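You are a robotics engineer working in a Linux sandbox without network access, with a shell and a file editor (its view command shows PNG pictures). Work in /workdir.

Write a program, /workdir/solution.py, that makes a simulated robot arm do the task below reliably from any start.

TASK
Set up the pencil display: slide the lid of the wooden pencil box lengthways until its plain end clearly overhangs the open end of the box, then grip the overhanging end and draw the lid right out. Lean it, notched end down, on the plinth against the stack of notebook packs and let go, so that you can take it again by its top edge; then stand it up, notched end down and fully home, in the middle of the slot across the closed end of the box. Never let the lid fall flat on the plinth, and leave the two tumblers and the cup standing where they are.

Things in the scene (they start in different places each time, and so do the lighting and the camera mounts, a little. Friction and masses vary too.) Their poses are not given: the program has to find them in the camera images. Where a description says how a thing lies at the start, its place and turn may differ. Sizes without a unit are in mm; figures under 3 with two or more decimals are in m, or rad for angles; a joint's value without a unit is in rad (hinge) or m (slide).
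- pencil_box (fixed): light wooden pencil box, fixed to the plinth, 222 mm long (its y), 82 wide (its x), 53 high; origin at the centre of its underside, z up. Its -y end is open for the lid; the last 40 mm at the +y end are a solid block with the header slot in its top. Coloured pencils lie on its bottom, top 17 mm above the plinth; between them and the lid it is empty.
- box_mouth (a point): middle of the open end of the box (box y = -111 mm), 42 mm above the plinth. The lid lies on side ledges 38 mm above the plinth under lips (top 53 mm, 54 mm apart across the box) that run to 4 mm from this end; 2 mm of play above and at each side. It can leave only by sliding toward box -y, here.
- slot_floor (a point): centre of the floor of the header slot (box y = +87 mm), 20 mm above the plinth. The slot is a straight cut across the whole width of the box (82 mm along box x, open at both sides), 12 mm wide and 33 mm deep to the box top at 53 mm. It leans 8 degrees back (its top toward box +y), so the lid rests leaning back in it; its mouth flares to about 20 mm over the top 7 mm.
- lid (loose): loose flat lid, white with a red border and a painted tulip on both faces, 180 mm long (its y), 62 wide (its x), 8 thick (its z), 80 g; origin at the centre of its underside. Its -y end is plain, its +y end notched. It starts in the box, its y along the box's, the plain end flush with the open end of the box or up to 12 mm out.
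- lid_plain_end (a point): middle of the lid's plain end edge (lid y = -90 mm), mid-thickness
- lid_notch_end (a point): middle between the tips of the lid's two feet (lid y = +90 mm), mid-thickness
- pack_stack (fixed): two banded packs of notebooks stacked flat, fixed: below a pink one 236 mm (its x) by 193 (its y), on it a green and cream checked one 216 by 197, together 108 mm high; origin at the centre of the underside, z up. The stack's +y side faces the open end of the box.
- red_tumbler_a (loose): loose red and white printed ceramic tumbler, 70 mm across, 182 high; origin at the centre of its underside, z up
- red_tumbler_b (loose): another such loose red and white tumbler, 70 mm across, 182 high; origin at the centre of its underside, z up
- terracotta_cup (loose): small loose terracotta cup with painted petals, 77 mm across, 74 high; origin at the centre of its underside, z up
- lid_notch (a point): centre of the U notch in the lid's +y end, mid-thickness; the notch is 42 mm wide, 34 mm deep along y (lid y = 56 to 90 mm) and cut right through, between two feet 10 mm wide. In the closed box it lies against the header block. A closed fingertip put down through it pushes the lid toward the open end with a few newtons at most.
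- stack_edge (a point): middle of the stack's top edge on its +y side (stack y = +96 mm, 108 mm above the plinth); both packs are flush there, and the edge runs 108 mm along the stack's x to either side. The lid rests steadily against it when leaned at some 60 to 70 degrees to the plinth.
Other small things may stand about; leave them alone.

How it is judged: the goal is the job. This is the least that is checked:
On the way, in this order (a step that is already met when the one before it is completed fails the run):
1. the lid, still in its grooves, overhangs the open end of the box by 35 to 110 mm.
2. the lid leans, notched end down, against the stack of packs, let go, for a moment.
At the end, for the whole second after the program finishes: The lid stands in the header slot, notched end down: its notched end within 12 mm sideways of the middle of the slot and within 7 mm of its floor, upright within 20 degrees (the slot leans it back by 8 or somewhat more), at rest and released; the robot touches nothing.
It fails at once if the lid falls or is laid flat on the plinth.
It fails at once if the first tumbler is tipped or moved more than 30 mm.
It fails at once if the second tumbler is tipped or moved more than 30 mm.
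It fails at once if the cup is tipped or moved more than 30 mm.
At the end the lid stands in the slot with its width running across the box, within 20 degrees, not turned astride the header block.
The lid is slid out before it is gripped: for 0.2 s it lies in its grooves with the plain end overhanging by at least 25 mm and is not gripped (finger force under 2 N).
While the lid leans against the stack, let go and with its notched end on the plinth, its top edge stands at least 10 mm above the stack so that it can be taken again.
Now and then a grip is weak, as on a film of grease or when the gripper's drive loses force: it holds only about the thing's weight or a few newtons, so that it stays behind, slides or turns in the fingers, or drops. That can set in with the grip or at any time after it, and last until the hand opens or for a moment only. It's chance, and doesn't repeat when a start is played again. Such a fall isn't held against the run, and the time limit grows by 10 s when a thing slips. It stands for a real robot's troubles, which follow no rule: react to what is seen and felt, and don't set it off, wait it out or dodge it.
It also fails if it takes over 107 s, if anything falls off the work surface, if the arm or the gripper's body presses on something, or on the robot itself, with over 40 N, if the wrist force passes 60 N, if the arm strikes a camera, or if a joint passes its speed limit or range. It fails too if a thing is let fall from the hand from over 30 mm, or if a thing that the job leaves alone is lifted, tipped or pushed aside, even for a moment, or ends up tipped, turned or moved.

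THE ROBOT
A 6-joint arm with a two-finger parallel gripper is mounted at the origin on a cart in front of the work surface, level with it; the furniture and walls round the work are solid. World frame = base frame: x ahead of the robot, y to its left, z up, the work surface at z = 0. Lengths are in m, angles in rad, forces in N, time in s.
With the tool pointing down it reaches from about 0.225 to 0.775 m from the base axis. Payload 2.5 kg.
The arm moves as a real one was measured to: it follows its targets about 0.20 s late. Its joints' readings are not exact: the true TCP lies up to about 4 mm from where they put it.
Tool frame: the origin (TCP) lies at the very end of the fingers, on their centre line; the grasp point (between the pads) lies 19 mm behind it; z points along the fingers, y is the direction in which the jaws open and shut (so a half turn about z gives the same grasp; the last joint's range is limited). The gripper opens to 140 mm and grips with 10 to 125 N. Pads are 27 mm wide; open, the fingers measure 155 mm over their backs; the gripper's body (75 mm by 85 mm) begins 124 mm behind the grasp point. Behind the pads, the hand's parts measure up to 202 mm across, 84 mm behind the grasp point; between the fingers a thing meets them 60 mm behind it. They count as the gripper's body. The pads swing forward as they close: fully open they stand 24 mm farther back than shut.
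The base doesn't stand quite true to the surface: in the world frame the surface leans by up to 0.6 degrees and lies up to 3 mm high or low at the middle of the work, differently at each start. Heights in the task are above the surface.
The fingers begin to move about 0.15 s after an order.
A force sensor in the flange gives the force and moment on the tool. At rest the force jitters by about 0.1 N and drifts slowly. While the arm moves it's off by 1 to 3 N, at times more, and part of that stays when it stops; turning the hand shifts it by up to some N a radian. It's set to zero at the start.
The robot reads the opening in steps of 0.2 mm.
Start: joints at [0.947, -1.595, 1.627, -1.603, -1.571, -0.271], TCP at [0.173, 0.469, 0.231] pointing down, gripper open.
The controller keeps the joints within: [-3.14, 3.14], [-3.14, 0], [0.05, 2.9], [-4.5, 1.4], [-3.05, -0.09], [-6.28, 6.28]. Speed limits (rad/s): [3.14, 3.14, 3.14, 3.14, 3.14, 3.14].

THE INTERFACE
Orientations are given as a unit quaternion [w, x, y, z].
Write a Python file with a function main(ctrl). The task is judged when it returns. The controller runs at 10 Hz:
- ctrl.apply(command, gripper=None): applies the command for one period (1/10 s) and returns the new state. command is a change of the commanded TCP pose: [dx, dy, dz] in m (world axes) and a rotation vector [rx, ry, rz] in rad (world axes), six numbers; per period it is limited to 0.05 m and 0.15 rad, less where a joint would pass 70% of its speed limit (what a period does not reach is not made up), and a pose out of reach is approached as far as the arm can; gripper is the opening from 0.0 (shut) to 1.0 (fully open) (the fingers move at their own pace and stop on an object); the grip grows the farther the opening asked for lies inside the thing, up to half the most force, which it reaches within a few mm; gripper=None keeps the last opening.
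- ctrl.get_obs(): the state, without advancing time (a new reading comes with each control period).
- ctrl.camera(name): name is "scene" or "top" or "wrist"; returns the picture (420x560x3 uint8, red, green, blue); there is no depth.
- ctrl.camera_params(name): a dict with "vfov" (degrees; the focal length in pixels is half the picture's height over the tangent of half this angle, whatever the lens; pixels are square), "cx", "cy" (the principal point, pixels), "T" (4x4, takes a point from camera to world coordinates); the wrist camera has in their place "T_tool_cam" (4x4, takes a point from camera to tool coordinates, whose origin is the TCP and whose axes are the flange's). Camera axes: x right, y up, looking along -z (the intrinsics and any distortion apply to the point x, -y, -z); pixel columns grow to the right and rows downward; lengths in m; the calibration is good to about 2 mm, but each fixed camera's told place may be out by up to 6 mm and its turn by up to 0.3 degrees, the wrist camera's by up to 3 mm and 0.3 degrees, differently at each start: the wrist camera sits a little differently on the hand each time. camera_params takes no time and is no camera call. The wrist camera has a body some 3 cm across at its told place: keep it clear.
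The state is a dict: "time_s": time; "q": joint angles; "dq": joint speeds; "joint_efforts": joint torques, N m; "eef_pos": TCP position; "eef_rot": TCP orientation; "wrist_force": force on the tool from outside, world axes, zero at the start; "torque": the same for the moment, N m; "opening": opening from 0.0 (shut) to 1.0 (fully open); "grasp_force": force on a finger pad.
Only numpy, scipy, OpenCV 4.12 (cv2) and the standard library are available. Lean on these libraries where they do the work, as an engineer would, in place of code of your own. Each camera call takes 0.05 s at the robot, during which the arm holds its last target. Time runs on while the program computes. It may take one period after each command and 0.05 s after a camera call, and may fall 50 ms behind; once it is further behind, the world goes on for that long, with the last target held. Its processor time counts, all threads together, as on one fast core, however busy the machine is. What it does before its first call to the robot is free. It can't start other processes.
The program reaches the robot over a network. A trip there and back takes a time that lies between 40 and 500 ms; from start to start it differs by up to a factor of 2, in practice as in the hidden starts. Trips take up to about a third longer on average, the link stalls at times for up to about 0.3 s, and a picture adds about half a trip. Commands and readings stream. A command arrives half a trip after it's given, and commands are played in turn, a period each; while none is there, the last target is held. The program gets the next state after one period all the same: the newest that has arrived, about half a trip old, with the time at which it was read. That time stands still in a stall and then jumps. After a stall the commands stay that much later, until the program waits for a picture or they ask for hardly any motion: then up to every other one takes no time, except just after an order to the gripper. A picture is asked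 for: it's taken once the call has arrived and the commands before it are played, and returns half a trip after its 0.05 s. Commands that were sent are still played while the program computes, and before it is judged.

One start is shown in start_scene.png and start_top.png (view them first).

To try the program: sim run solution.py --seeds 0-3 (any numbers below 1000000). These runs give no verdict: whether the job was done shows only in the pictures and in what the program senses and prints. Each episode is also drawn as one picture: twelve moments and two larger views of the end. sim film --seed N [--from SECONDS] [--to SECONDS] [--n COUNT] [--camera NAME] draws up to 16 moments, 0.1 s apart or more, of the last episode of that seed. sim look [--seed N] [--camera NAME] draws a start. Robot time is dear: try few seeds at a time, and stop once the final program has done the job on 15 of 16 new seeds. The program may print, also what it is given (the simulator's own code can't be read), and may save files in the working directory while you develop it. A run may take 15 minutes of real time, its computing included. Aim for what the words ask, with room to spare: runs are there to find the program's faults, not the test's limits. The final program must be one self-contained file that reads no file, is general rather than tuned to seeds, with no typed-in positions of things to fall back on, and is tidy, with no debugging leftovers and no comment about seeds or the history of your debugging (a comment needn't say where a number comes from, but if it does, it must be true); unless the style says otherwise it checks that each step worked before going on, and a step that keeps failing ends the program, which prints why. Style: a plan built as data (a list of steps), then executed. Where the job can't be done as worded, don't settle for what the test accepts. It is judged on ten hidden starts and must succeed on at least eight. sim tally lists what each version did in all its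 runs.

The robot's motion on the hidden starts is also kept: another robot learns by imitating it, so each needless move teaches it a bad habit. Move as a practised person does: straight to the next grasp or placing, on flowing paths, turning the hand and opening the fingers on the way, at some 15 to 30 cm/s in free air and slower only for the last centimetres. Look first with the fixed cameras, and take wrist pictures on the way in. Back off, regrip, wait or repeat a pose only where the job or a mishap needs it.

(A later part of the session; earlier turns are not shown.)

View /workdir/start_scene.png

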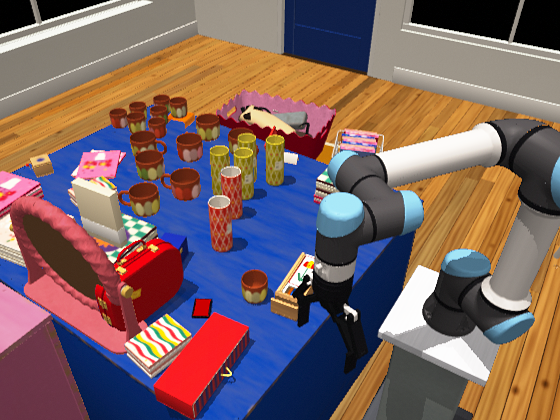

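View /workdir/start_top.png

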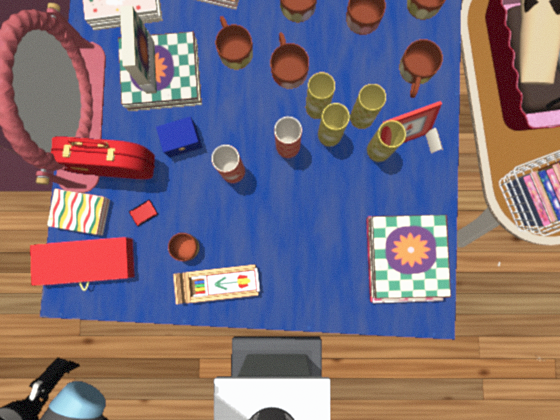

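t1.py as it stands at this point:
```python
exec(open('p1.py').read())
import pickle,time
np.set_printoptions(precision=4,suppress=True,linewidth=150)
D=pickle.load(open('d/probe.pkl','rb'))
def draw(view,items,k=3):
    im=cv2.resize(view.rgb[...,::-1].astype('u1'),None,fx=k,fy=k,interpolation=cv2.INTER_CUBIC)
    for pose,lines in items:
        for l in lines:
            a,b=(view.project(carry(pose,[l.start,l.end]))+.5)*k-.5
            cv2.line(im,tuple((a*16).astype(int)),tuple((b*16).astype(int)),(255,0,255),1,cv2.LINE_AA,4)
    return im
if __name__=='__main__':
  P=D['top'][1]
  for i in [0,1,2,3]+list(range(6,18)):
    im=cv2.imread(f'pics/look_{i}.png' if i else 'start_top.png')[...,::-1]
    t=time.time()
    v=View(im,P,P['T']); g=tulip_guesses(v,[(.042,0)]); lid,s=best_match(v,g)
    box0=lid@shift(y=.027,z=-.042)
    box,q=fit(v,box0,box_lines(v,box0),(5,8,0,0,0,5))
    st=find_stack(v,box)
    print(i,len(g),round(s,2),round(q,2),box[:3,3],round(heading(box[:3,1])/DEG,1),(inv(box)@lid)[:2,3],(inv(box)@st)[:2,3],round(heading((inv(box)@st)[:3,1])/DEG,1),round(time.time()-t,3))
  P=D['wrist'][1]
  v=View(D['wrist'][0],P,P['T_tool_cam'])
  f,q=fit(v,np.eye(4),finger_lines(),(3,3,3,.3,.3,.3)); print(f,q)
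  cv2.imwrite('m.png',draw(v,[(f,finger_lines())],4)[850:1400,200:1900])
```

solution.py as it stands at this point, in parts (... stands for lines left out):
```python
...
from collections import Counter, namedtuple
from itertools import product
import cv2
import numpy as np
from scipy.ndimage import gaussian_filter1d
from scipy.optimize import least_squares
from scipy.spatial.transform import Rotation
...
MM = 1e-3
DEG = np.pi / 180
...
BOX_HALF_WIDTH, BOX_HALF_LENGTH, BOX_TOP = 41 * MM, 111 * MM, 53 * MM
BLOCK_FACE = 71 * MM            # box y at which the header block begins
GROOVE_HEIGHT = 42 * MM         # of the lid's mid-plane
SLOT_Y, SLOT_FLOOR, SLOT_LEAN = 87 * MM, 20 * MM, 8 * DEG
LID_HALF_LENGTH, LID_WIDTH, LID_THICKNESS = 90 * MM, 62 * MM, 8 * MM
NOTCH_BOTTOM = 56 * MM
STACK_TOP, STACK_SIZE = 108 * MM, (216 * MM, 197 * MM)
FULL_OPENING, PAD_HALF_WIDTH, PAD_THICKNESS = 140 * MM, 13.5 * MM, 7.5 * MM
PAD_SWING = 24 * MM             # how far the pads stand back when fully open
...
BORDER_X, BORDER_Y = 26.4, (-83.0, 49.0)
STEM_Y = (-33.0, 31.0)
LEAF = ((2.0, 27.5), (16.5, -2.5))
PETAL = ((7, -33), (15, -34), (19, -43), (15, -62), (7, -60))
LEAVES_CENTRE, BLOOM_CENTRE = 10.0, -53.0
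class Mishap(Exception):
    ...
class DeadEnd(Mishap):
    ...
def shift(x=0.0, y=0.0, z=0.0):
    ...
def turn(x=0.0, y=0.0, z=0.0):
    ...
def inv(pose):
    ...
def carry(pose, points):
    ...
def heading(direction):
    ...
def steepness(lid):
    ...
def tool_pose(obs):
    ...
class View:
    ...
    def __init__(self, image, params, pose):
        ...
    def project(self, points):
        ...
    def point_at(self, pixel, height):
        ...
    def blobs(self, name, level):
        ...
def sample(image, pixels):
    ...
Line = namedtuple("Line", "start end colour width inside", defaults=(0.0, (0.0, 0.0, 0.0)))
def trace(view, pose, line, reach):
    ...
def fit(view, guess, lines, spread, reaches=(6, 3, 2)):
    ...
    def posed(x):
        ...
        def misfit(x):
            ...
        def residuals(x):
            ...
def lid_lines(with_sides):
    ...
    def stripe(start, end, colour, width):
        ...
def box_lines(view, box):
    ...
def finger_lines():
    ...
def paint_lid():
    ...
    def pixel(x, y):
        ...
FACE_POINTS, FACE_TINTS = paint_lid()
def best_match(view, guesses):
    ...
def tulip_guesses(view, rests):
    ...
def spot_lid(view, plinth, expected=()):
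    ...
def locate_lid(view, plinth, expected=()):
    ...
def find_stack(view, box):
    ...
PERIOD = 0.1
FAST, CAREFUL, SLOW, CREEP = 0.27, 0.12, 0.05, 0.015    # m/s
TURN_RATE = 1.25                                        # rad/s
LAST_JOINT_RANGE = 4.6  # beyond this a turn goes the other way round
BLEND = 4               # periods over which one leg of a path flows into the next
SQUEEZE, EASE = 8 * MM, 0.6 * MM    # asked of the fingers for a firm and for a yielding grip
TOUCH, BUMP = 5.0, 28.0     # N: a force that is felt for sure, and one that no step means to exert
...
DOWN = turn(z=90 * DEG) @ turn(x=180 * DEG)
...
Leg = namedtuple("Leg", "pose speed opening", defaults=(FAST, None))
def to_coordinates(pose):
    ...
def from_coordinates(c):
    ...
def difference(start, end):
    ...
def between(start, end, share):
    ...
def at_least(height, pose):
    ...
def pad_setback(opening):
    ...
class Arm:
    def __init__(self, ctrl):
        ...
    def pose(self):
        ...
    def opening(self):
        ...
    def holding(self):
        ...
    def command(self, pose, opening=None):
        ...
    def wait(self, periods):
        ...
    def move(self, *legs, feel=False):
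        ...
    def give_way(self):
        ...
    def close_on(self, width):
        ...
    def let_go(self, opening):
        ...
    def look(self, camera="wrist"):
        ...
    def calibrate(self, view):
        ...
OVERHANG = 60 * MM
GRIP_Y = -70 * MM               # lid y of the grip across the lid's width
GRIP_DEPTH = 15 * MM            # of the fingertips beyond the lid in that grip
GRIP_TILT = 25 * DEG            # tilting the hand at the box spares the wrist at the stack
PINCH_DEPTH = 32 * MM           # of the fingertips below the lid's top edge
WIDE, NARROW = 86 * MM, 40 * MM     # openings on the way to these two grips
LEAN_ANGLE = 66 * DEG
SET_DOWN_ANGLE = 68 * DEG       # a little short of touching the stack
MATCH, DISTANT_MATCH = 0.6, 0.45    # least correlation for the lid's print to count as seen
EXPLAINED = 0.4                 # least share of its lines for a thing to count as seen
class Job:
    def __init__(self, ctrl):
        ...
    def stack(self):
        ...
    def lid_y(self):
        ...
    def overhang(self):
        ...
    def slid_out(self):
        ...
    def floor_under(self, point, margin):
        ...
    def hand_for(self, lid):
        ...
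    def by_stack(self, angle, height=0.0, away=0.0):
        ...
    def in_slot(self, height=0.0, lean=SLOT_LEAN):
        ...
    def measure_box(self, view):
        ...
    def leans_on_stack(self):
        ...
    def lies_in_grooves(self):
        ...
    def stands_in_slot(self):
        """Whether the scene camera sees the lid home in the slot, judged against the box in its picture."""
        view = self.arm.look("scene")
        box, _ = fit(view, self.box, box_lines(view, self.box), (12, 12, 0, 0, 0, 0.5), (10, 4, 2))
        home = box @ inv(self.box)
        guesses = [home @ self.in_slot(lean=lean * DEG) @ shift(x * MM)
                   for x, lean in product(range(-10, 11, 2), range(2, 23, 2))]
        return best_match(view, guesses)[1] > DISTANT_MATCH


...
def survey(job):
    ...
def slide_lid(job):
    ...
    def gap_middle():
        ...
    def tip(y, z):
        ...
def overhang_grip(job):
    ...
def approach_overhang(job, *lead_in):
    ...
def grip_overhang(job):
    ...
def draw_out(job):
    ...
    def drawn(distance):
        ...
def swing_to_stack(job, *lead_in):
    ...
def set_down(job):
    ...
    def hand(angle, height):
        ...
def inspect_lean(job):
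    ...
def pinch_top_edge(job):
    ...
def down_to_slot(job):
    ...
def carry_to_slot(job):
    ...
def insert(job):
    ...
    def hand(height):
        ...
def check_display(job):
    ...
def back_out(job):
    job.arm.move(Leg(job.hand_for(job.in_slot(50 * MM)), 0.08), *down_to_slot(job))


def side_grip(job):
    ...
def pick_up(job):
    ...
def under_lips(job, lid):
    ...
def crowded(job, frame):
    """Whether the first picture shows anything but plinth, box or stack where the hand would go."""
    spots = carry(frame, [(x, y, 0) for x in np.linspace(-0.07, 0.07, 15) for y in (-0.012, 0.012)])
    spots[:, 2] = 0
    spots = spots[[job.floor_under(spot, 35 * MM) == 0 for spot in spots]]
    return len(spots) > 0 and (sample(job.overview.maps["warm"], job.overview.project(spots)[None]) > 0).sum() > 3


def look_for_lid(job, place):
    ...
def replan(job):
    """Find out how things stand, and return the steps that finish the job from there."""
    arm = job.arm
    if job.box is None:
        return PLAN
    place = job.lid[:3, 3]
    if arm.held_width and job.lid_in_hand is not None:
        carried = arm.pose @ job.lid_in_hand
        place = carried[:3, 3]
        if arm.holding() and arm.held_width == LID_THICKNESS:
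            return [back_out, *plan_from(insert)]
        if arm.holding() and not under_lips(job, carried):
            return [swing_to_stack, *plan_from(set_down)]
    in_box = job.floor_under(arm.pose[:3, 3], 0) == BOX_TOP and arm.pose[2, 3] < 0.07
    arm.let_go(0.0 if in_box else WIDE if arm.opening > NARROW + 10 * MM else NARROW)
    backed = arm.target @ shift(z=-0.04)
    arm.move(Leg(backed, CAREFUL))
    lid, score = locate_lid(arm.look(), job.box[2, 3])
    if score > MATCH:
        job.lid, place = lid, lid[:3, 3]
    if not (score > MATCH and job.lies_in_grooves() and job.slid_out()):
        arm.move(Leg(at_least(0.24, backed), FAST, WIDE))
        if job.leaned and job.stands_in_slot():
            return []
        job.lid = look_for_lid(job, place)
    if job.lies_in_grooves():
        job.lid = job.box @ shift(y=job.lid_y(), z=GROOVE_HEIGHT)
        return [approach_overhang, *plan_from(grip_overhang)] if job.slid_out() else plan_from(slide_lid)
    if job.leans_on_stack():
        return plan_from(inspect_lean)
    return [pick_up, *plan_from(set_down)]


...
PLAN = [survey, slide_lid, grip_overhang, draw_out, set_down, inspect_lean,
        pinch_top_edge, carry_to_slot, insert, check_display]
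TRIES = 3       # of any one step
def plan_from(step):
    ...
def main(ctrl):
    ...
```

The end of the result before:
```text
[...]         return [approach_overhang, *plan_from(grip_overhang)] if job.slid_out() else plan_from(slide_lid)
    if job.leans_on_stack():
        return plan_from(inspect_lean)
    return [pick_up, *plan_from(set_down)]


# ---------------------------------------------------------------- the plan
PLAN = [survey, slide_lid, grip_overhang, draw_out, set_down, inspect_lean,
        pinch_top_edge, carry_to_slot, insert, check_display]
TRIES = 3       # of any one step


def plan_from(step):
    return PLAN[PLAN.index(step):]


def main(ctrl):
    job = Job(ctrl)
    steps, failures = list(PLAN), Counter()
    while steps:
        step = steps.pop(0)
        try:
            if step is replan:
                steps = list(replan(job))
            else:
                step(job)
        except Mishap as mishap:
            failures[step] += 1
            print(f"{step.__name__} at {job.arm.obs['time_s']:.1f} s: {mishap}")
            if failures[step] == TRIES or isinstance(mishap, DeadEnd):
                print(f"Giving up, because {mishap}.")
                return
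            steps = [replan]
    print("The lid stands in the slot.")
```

```bash
cd /workdir; python3 - <<'E'
s=open('p2.py').read()
def rep(a,b):
    global s
    assert s.count(a)==1,a
    s=s.replace(a,b)
rep('''    in_box = job.floor_under(arm.pose[:3, 3], 0) == BOX_TOP and arm.pose[2, 3] < 0.07
    arm.let_go(0.0 if in_box else WIDE if arm.opening > NARROW + 10 * MM else NARROW)
''','''    if arm.held_width:
        arm.let_go(WIDE if arm.held_width == LID_WIDTH else NARROW)
''')
rep('''    job.arm.move(Leg(job.hand_for(job.in_slot(50 * MM)), 0.08), *down_to_slot(job))''','''    """Lift the lid clear, squeeze to make sure that it is still there, and come down again."""
    job.arm.move(Leg(job.hand_for(job.in_slot(50 * MM)), 0.08),
                 Leg(job.hand_for(job.in_slot(75 * MM)), 0.08, 0.0), *down_to_slot(job))''')
rep('''    return len(spots) > 0 and (sample(job.overview.maps["warm"], job.overview.project(spots)[None]) > 0).sum() > 3''','''    if not len(spots):
        return False
    return (sample(job.overview.maps["warm"], job.overview.project(spots)[None]) > 0).sum() > 3''')
rep("        home = box @ inv(self.box)\n        guesses = [home @","        as_seen = box @ inv(self.box)\n        guesses = [as_seen @")
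s=s.replace("home[:3,3]/MM","as_seen[:3,3]/MM")
open('p2.py','w').write(s)
E
cat p1.py p2.py | grep -v '#DBG' | sed 's/box, q = fit(view, self.box/box, _ = fit(view, self.box/' > solution.py; sim run solution.py --seeds 100-107
```

```text
seed 100: ran (25.73 s, 0.56 s of it while the program computed)
  peaks (forces smoothed over 0.04 s; joint_speed as a share of its limit): {'wrist_N': 6.25, 'joint_speed': 0.4}
  printed:
    The lid stands in the slot.
seed 101: ran (25.46 s, 0.48 s of it while the program computed)
  peaks (forces smoothed over 0.04 s; joint_speed as a share of its limit): {'wrist_N': 5.61, 'joint_speed': 0.39}
  printed:
    The lid stands in the slot.
seed 102: ran (25.46 s, 0.57 s of it while the program computed)
  peaks (forces smoothed over 0.04 s; joint_speed as a share of its limit): {'wrist_N': 7.06, 'joint_speed': 0.38}
  printed:
    The lid stands in the slot.
seed 103: ran (26.42 s, 0.51 s of it while the program computed)
  peaks (forces smoothed over 0.04 s; joint_speed as a share of its limit): {'wrist_N': 5.62, 'joint_speed': 0.38}
  printed:
    The lid stands in the slot.
seed 104: ran (25.47 s, 0.43 s of it while the program computed)
  peaks (forces smoothed over 0.04 s; joint_speed as a share of its limit): {'wrist_N': 7.52, 'joint_speed': 0.39}
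  printed:
    The lid stands in the slot.
seed 105: ran (26.47 s, 0.54 s of it while the program computed)
  peaks (forces smoothed over 0.04 s; joint_speed as a share of its limit): {'wrist_N': 11.62, 'joint_speed': 0.39}
  printed:
    The lid stands in the slot.
seed 106: ran (25.62 s, 0.4 s of it while the program computed)
  peaks (forces smoothed over 0.04 s; joint_speed as a share of its limit): {'wrist_N': 12.06, 'joint_speed': 0.38}
  printed:
    The lid stands in the slot.
seed 107: ran (25.69 s, 0.32 s of it while the program computed)
  peaks (forces smoothed over 0.04 s; joint_speed as a share of its limit): {'wrist_N': 9.43, 'joint_speed': 0.36}
  printed:
    The lid stands in the slot.
seed 100 drawn, picture: /workdir/pics/film_38_100.png
seed 101 drawn, picture: /workdir/pics/film_38_101.png
seed 102 drawn, picture: /workdir/pics/film_38_102.png
seed 103 drawn, picture: /workdir/pics/film_38_103.png
seed 104 drawn, picture: /workdir/pics/film_38_104.png
seed 105 drawn, picture: /workdir/pics/film_38_105.png
seed 106 drawn, picture: /workdir/pics/film_38_106.png
seed 107 drawn, picture: /workdir/pics/film_38_107.png
8 run
```

```bash
cd /workdir; sim run solution.py --seeds 108-115 | grep -v drawn; sim film --seed 105 --from 3 --to 25.5 --n 16 --camera wrist; python3 - <<'E'
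import cv2,numpy as np,glob
im=[]
for s in range(100,116):
    f=sorted(glob.glob(f'pics/film_*_{s}.png'))[-1]; i=cv2.imread(f)
    a=np.hstack([i[675+100:675+340,170:480],cv2.resize(i[675+80:675+400,600+130:600+540],(308,240))]); cv2.putText(a,str(s),(4,20),0,.7,(0,255,255),2); im.append(a)
im+=[im[0]*0]*2
cv2.imwrite('m.png',np.vstack([np.hstack(im[i:i+3]) for i in range(0,18,3)]))
E
```

View /workdir/m.png

```text
seed 108: ran (26.75 s, 0.52 s of it while the program computed)
  peaks (forces smoothed over 0.04 s; joint_speed as a share of its limit): {'wrist_N': 12.37, 'joint_speed': 0.38}
  printed:
    The lid stands in the slot.
seed 109: ran (25.62 s, 0.45 s of it while the program computed)
  peaks (forces smoothed over 0.04 s; joint_speed as a share of its limit): {'wrist_N': 12.44, 'joint_speed': 0.39}
  printed:
    The lid stands in the slot.
seed 110: ran (26.4 s, 0.47 s of it while the program computed)
  peaks (forces smoothed over 0.04 s; joint_speed as a share of its limit): {'wrist_N': 10.92, 'joint_speed': 0.37}
  printed:
    The lid stands in the slot.
seed 111: ran (25.22 s, 0.42 s of it while the program computed)
  peaks (forces smoothed over 0.04 s; joint_speed as a share of its limit): {'wrist_N': 7.0, 'joint_speed': 0.36}
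  printed:
    The lid stands in the slot.
seed 112: ran (25.57 s, 0.39 s of it while the program computed)
  peaks (forces smoothed over 0.04 s; joint_speed as a share of its limit): {'wrist_N': 6.48, 'joint_speed': 0.39}
  printed:
    The lid stands in the slot.
seed 113: ran (26.2 s, 0.5 s of it while the program computed)
  peaks (forces smoothed over 0.04 s; joint_speed as a share of its limit): {'wrist_N': 5.27, 'joint_speed': 0.37}
  printed:
    The lid stands in the slot.
seed 114: ran (25.06 s, 0.36 s of it while the program computed)
  peaks (forces smoothed over 0.04 s; joint_speed as a share of its limit): {'wrist_N': 11.54, 'joint_speed': 0.37}
  printed:
    The lid stands in the slot.
seed 115: ran (26.76 s, 0.43 s of it while the program computed)
  peaks (forces smoothed over 0.04 s; joint_speed as a share of its limit): {'wrist_N': 8.86, 'joint_speed': 0.37}
  printed:
    The lid stands in the slot.
8 run
picture: /workdir/pics/part_1_105.png
```

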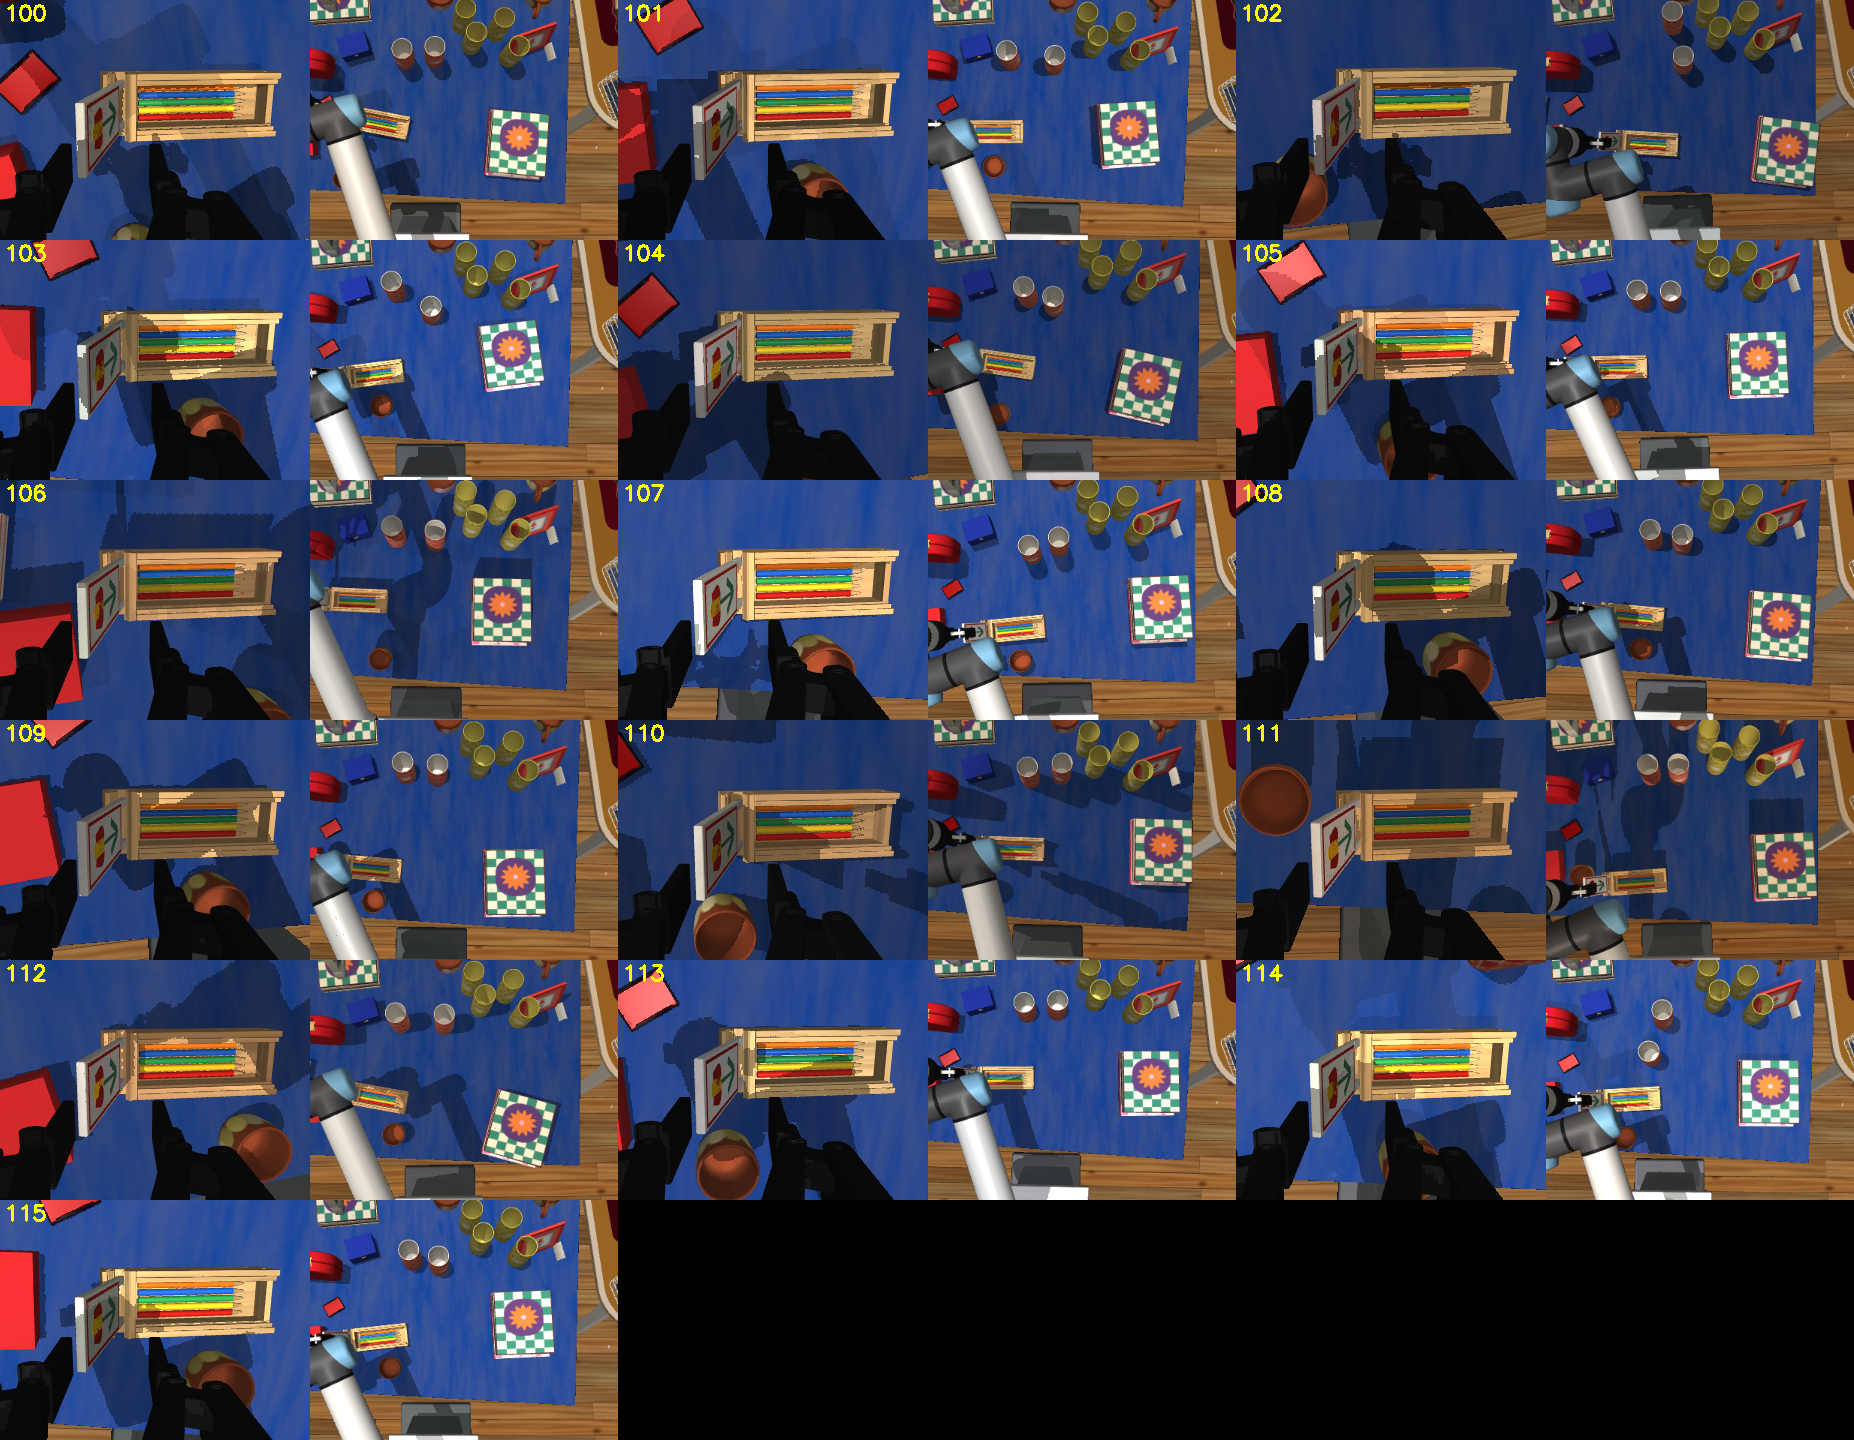

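```bash
cd /workdir; cat > t7.py <<'E'
exec(open('solution.py').read())
import glob,pickle
P=pickle.load(open('d/probe.pkl','rb'))['wrist'][1]
j=Job.__new__(Job); j.box=np.eye(4)
tool=j.in_slot(.079)@shift(y=PINCH_DEPTH-LID_HALF_LENGTH)@turn(x=-90*DEG)
for s in range(100,116):
    im=cv2.imread(sorted(glob.glob(f'pics/film_*_{s}.png'))[-1])[675:1125,:600,::-1]
    im=np.clip(cv2.resize(im,(560,420),interpolation=cv2.INTER_AREA)*1.6,0,255)
    v=View(im,P,tool@P['T_tool_cam'])
    box,q=fit(v,np.eye(4),box_lines(v,np.eye(4)),(6,6,0,0,0,1),(12,4,2))
    G=[(h,a,x) for h in range(-8,21,2) for a in np.arange(6,24,.5) for x in range(-12,13,2)]
    T=[box@j.in_slot(h*MM,a*DEG)@shift(x*MM,0,-2*MM)@turn(y=np.pi) for h,a,x in G]
    b,sc=best_match(v,T); k=[i for i,t in enumerate(T) if t is b][0]
    print(s,'box fit %.2f match %.2f'%(q,sc),'height %d lean %.1f side %d'%G[k])
E
python3 t7.py; sim tally | tail -8
```

View /workdir/pics/part_1_105.png

```text
100 box fit 0.84 match 0.91 height 0 lean 17.5 side 0
101 box fit 0.85 match 0.90 height -2 lean 18.0 side -2
102 box fit 0.81 match 0.88 height -8 lean 18.0 side -2
103 box fit 0.84 match 0.91 height 0 lean 17.5 side -2
104 box fit 0.84 match 0.91 height -6 lean 18.0 side -2
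105 box fit 0.82 match 0.92 height 0 lean 17.5 side 0
106 box fit 0.82 match 0.88 height -6 lean 17.5 side -2
107 box fit 0.81 match 0.92 height -4 lean 18.0 side 0
108 box fit 0.85 match 0.91 height -8 lean 18.0 side -4
109 box fit 0.82 match 0.91 height -2 lean 18.5 side -2
110 box fit 0.85 match 0.91 height 0 lean 17.5 side -2
111 box fit 0.84 match 0.91 height -8 lean 18.5 side -2
112 box fit 0.84 match 0.89 height 2 lean 17.5 side 0
113 box fit 0.81 match 0.92 height -4 lean 18.0 side -2
114 box fit 0.83 match 0.89 height -6 lean 18.5 side -2
115 box fit 0.81 match 0.91 height -6 lean 18.0 side 0
version 3, dev.py: 3 runs, on seeds 1-3; peak wrist force 10 N, highest fall 1 mm, largest shift of a thing to be left alone 0 mm
version 4, dev.py: 6 runs, on seeds 4-9; peak wrist force 62 N, highest fall 25 mm, largest shift of a thing to be left alone 0 mm
version 5, dev.py: 3 runs, on seeds 2,6,9; peak wrist force 32 N, highest fall 4 mm, largest shift of a thing to be left alone 0 mm
version 6, dev.py: 4 runs, on seeds 2,7,10-11; peak wrist force 14 N, highest fall 0 mm, largest shift of a thing to be left alone 0 mm
version 7, dev.py: 4 runs, on seeds 2,7,10-11; peak wrist force 34 N, highest fall 45 mm, largest shift of a thing to be left alone 0 mm
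version 8, dev.py: 5 runs, on seeds 2,7,9-11; peak wrist force 32 N, highest fall 33 mm, largest shift of a thing to be left alone 0 mm
version 9, dev.py: 3 runs, on seeds 0,7,9; peak wrist force 24 N, highest fall 34 mm, largest shift of a thing to be left alone 0 mm
version 10, solution.py as it stands: 16 runs, on seeds 100-115; peak wrist force 12 N, highest fall 0 mm, largest shift of a thing to be left alone 0 mm
```

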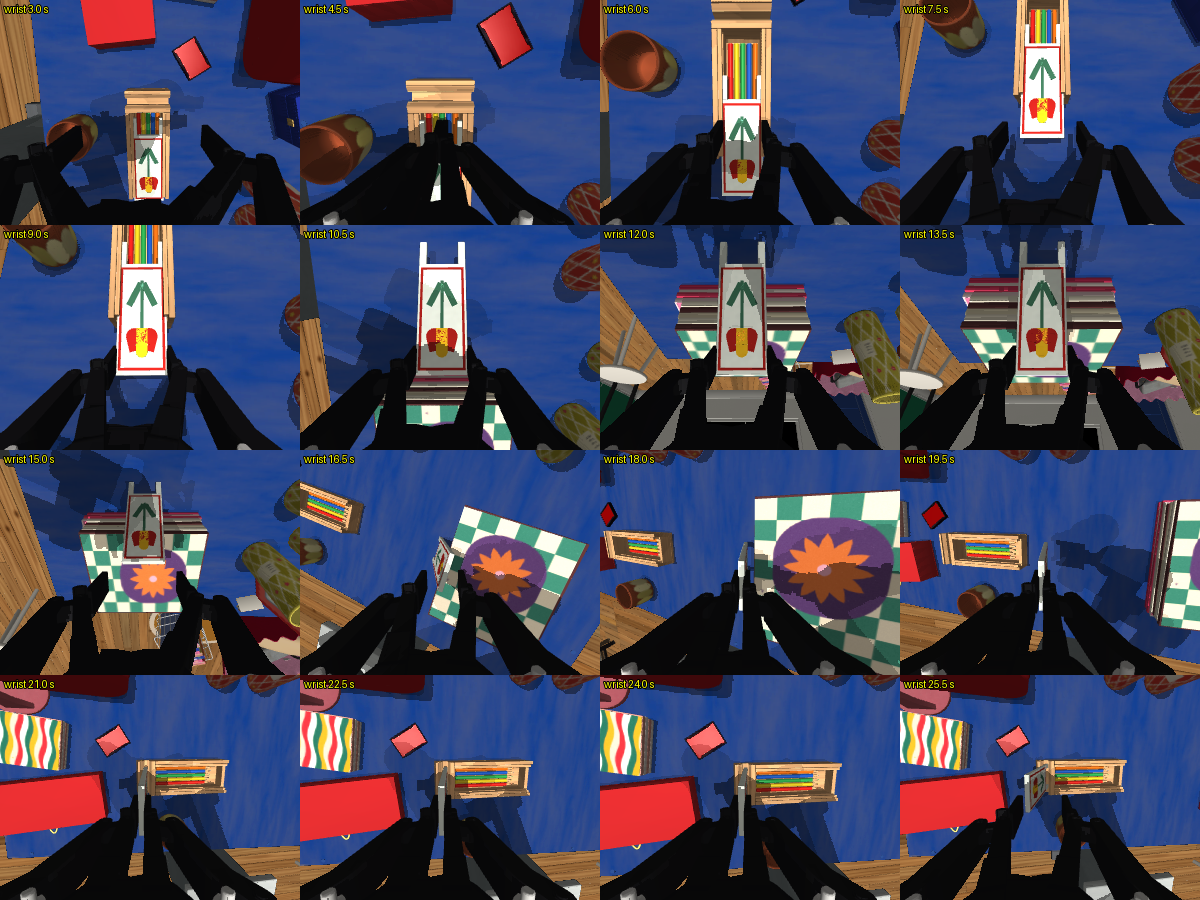

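```bash
cd /workdir; grep -n -i -E 'dbg|seed|open\(|pickle|print\(' solution.py; python3 - <<'E'
import re,collections
s=open('solution.py').read()
c=collections.Counter(re.findall(r'[A-Za-z_]\w+',s))
print([n for n in set(re.findall(r'\b[A-Z][A-Z_]{2,}\b',s))|set(re.findall(r'def (\w+)',s)) if c[n]<2])
E
wc -l solution.py
```

```text
931:            print(f"{step.__name__} at {job.arm.obs['time_s']:.1f} s: {mishap}")
933:                print(f"Giving up, because {mishap}.")
936:    print("The lid stands in the slot.")
['main', 'FILLED', 'MORPH_OPEN', 'TCP', 'CC_STAT_AREA', 'INTER_LINEAR']
936 solution.py
```

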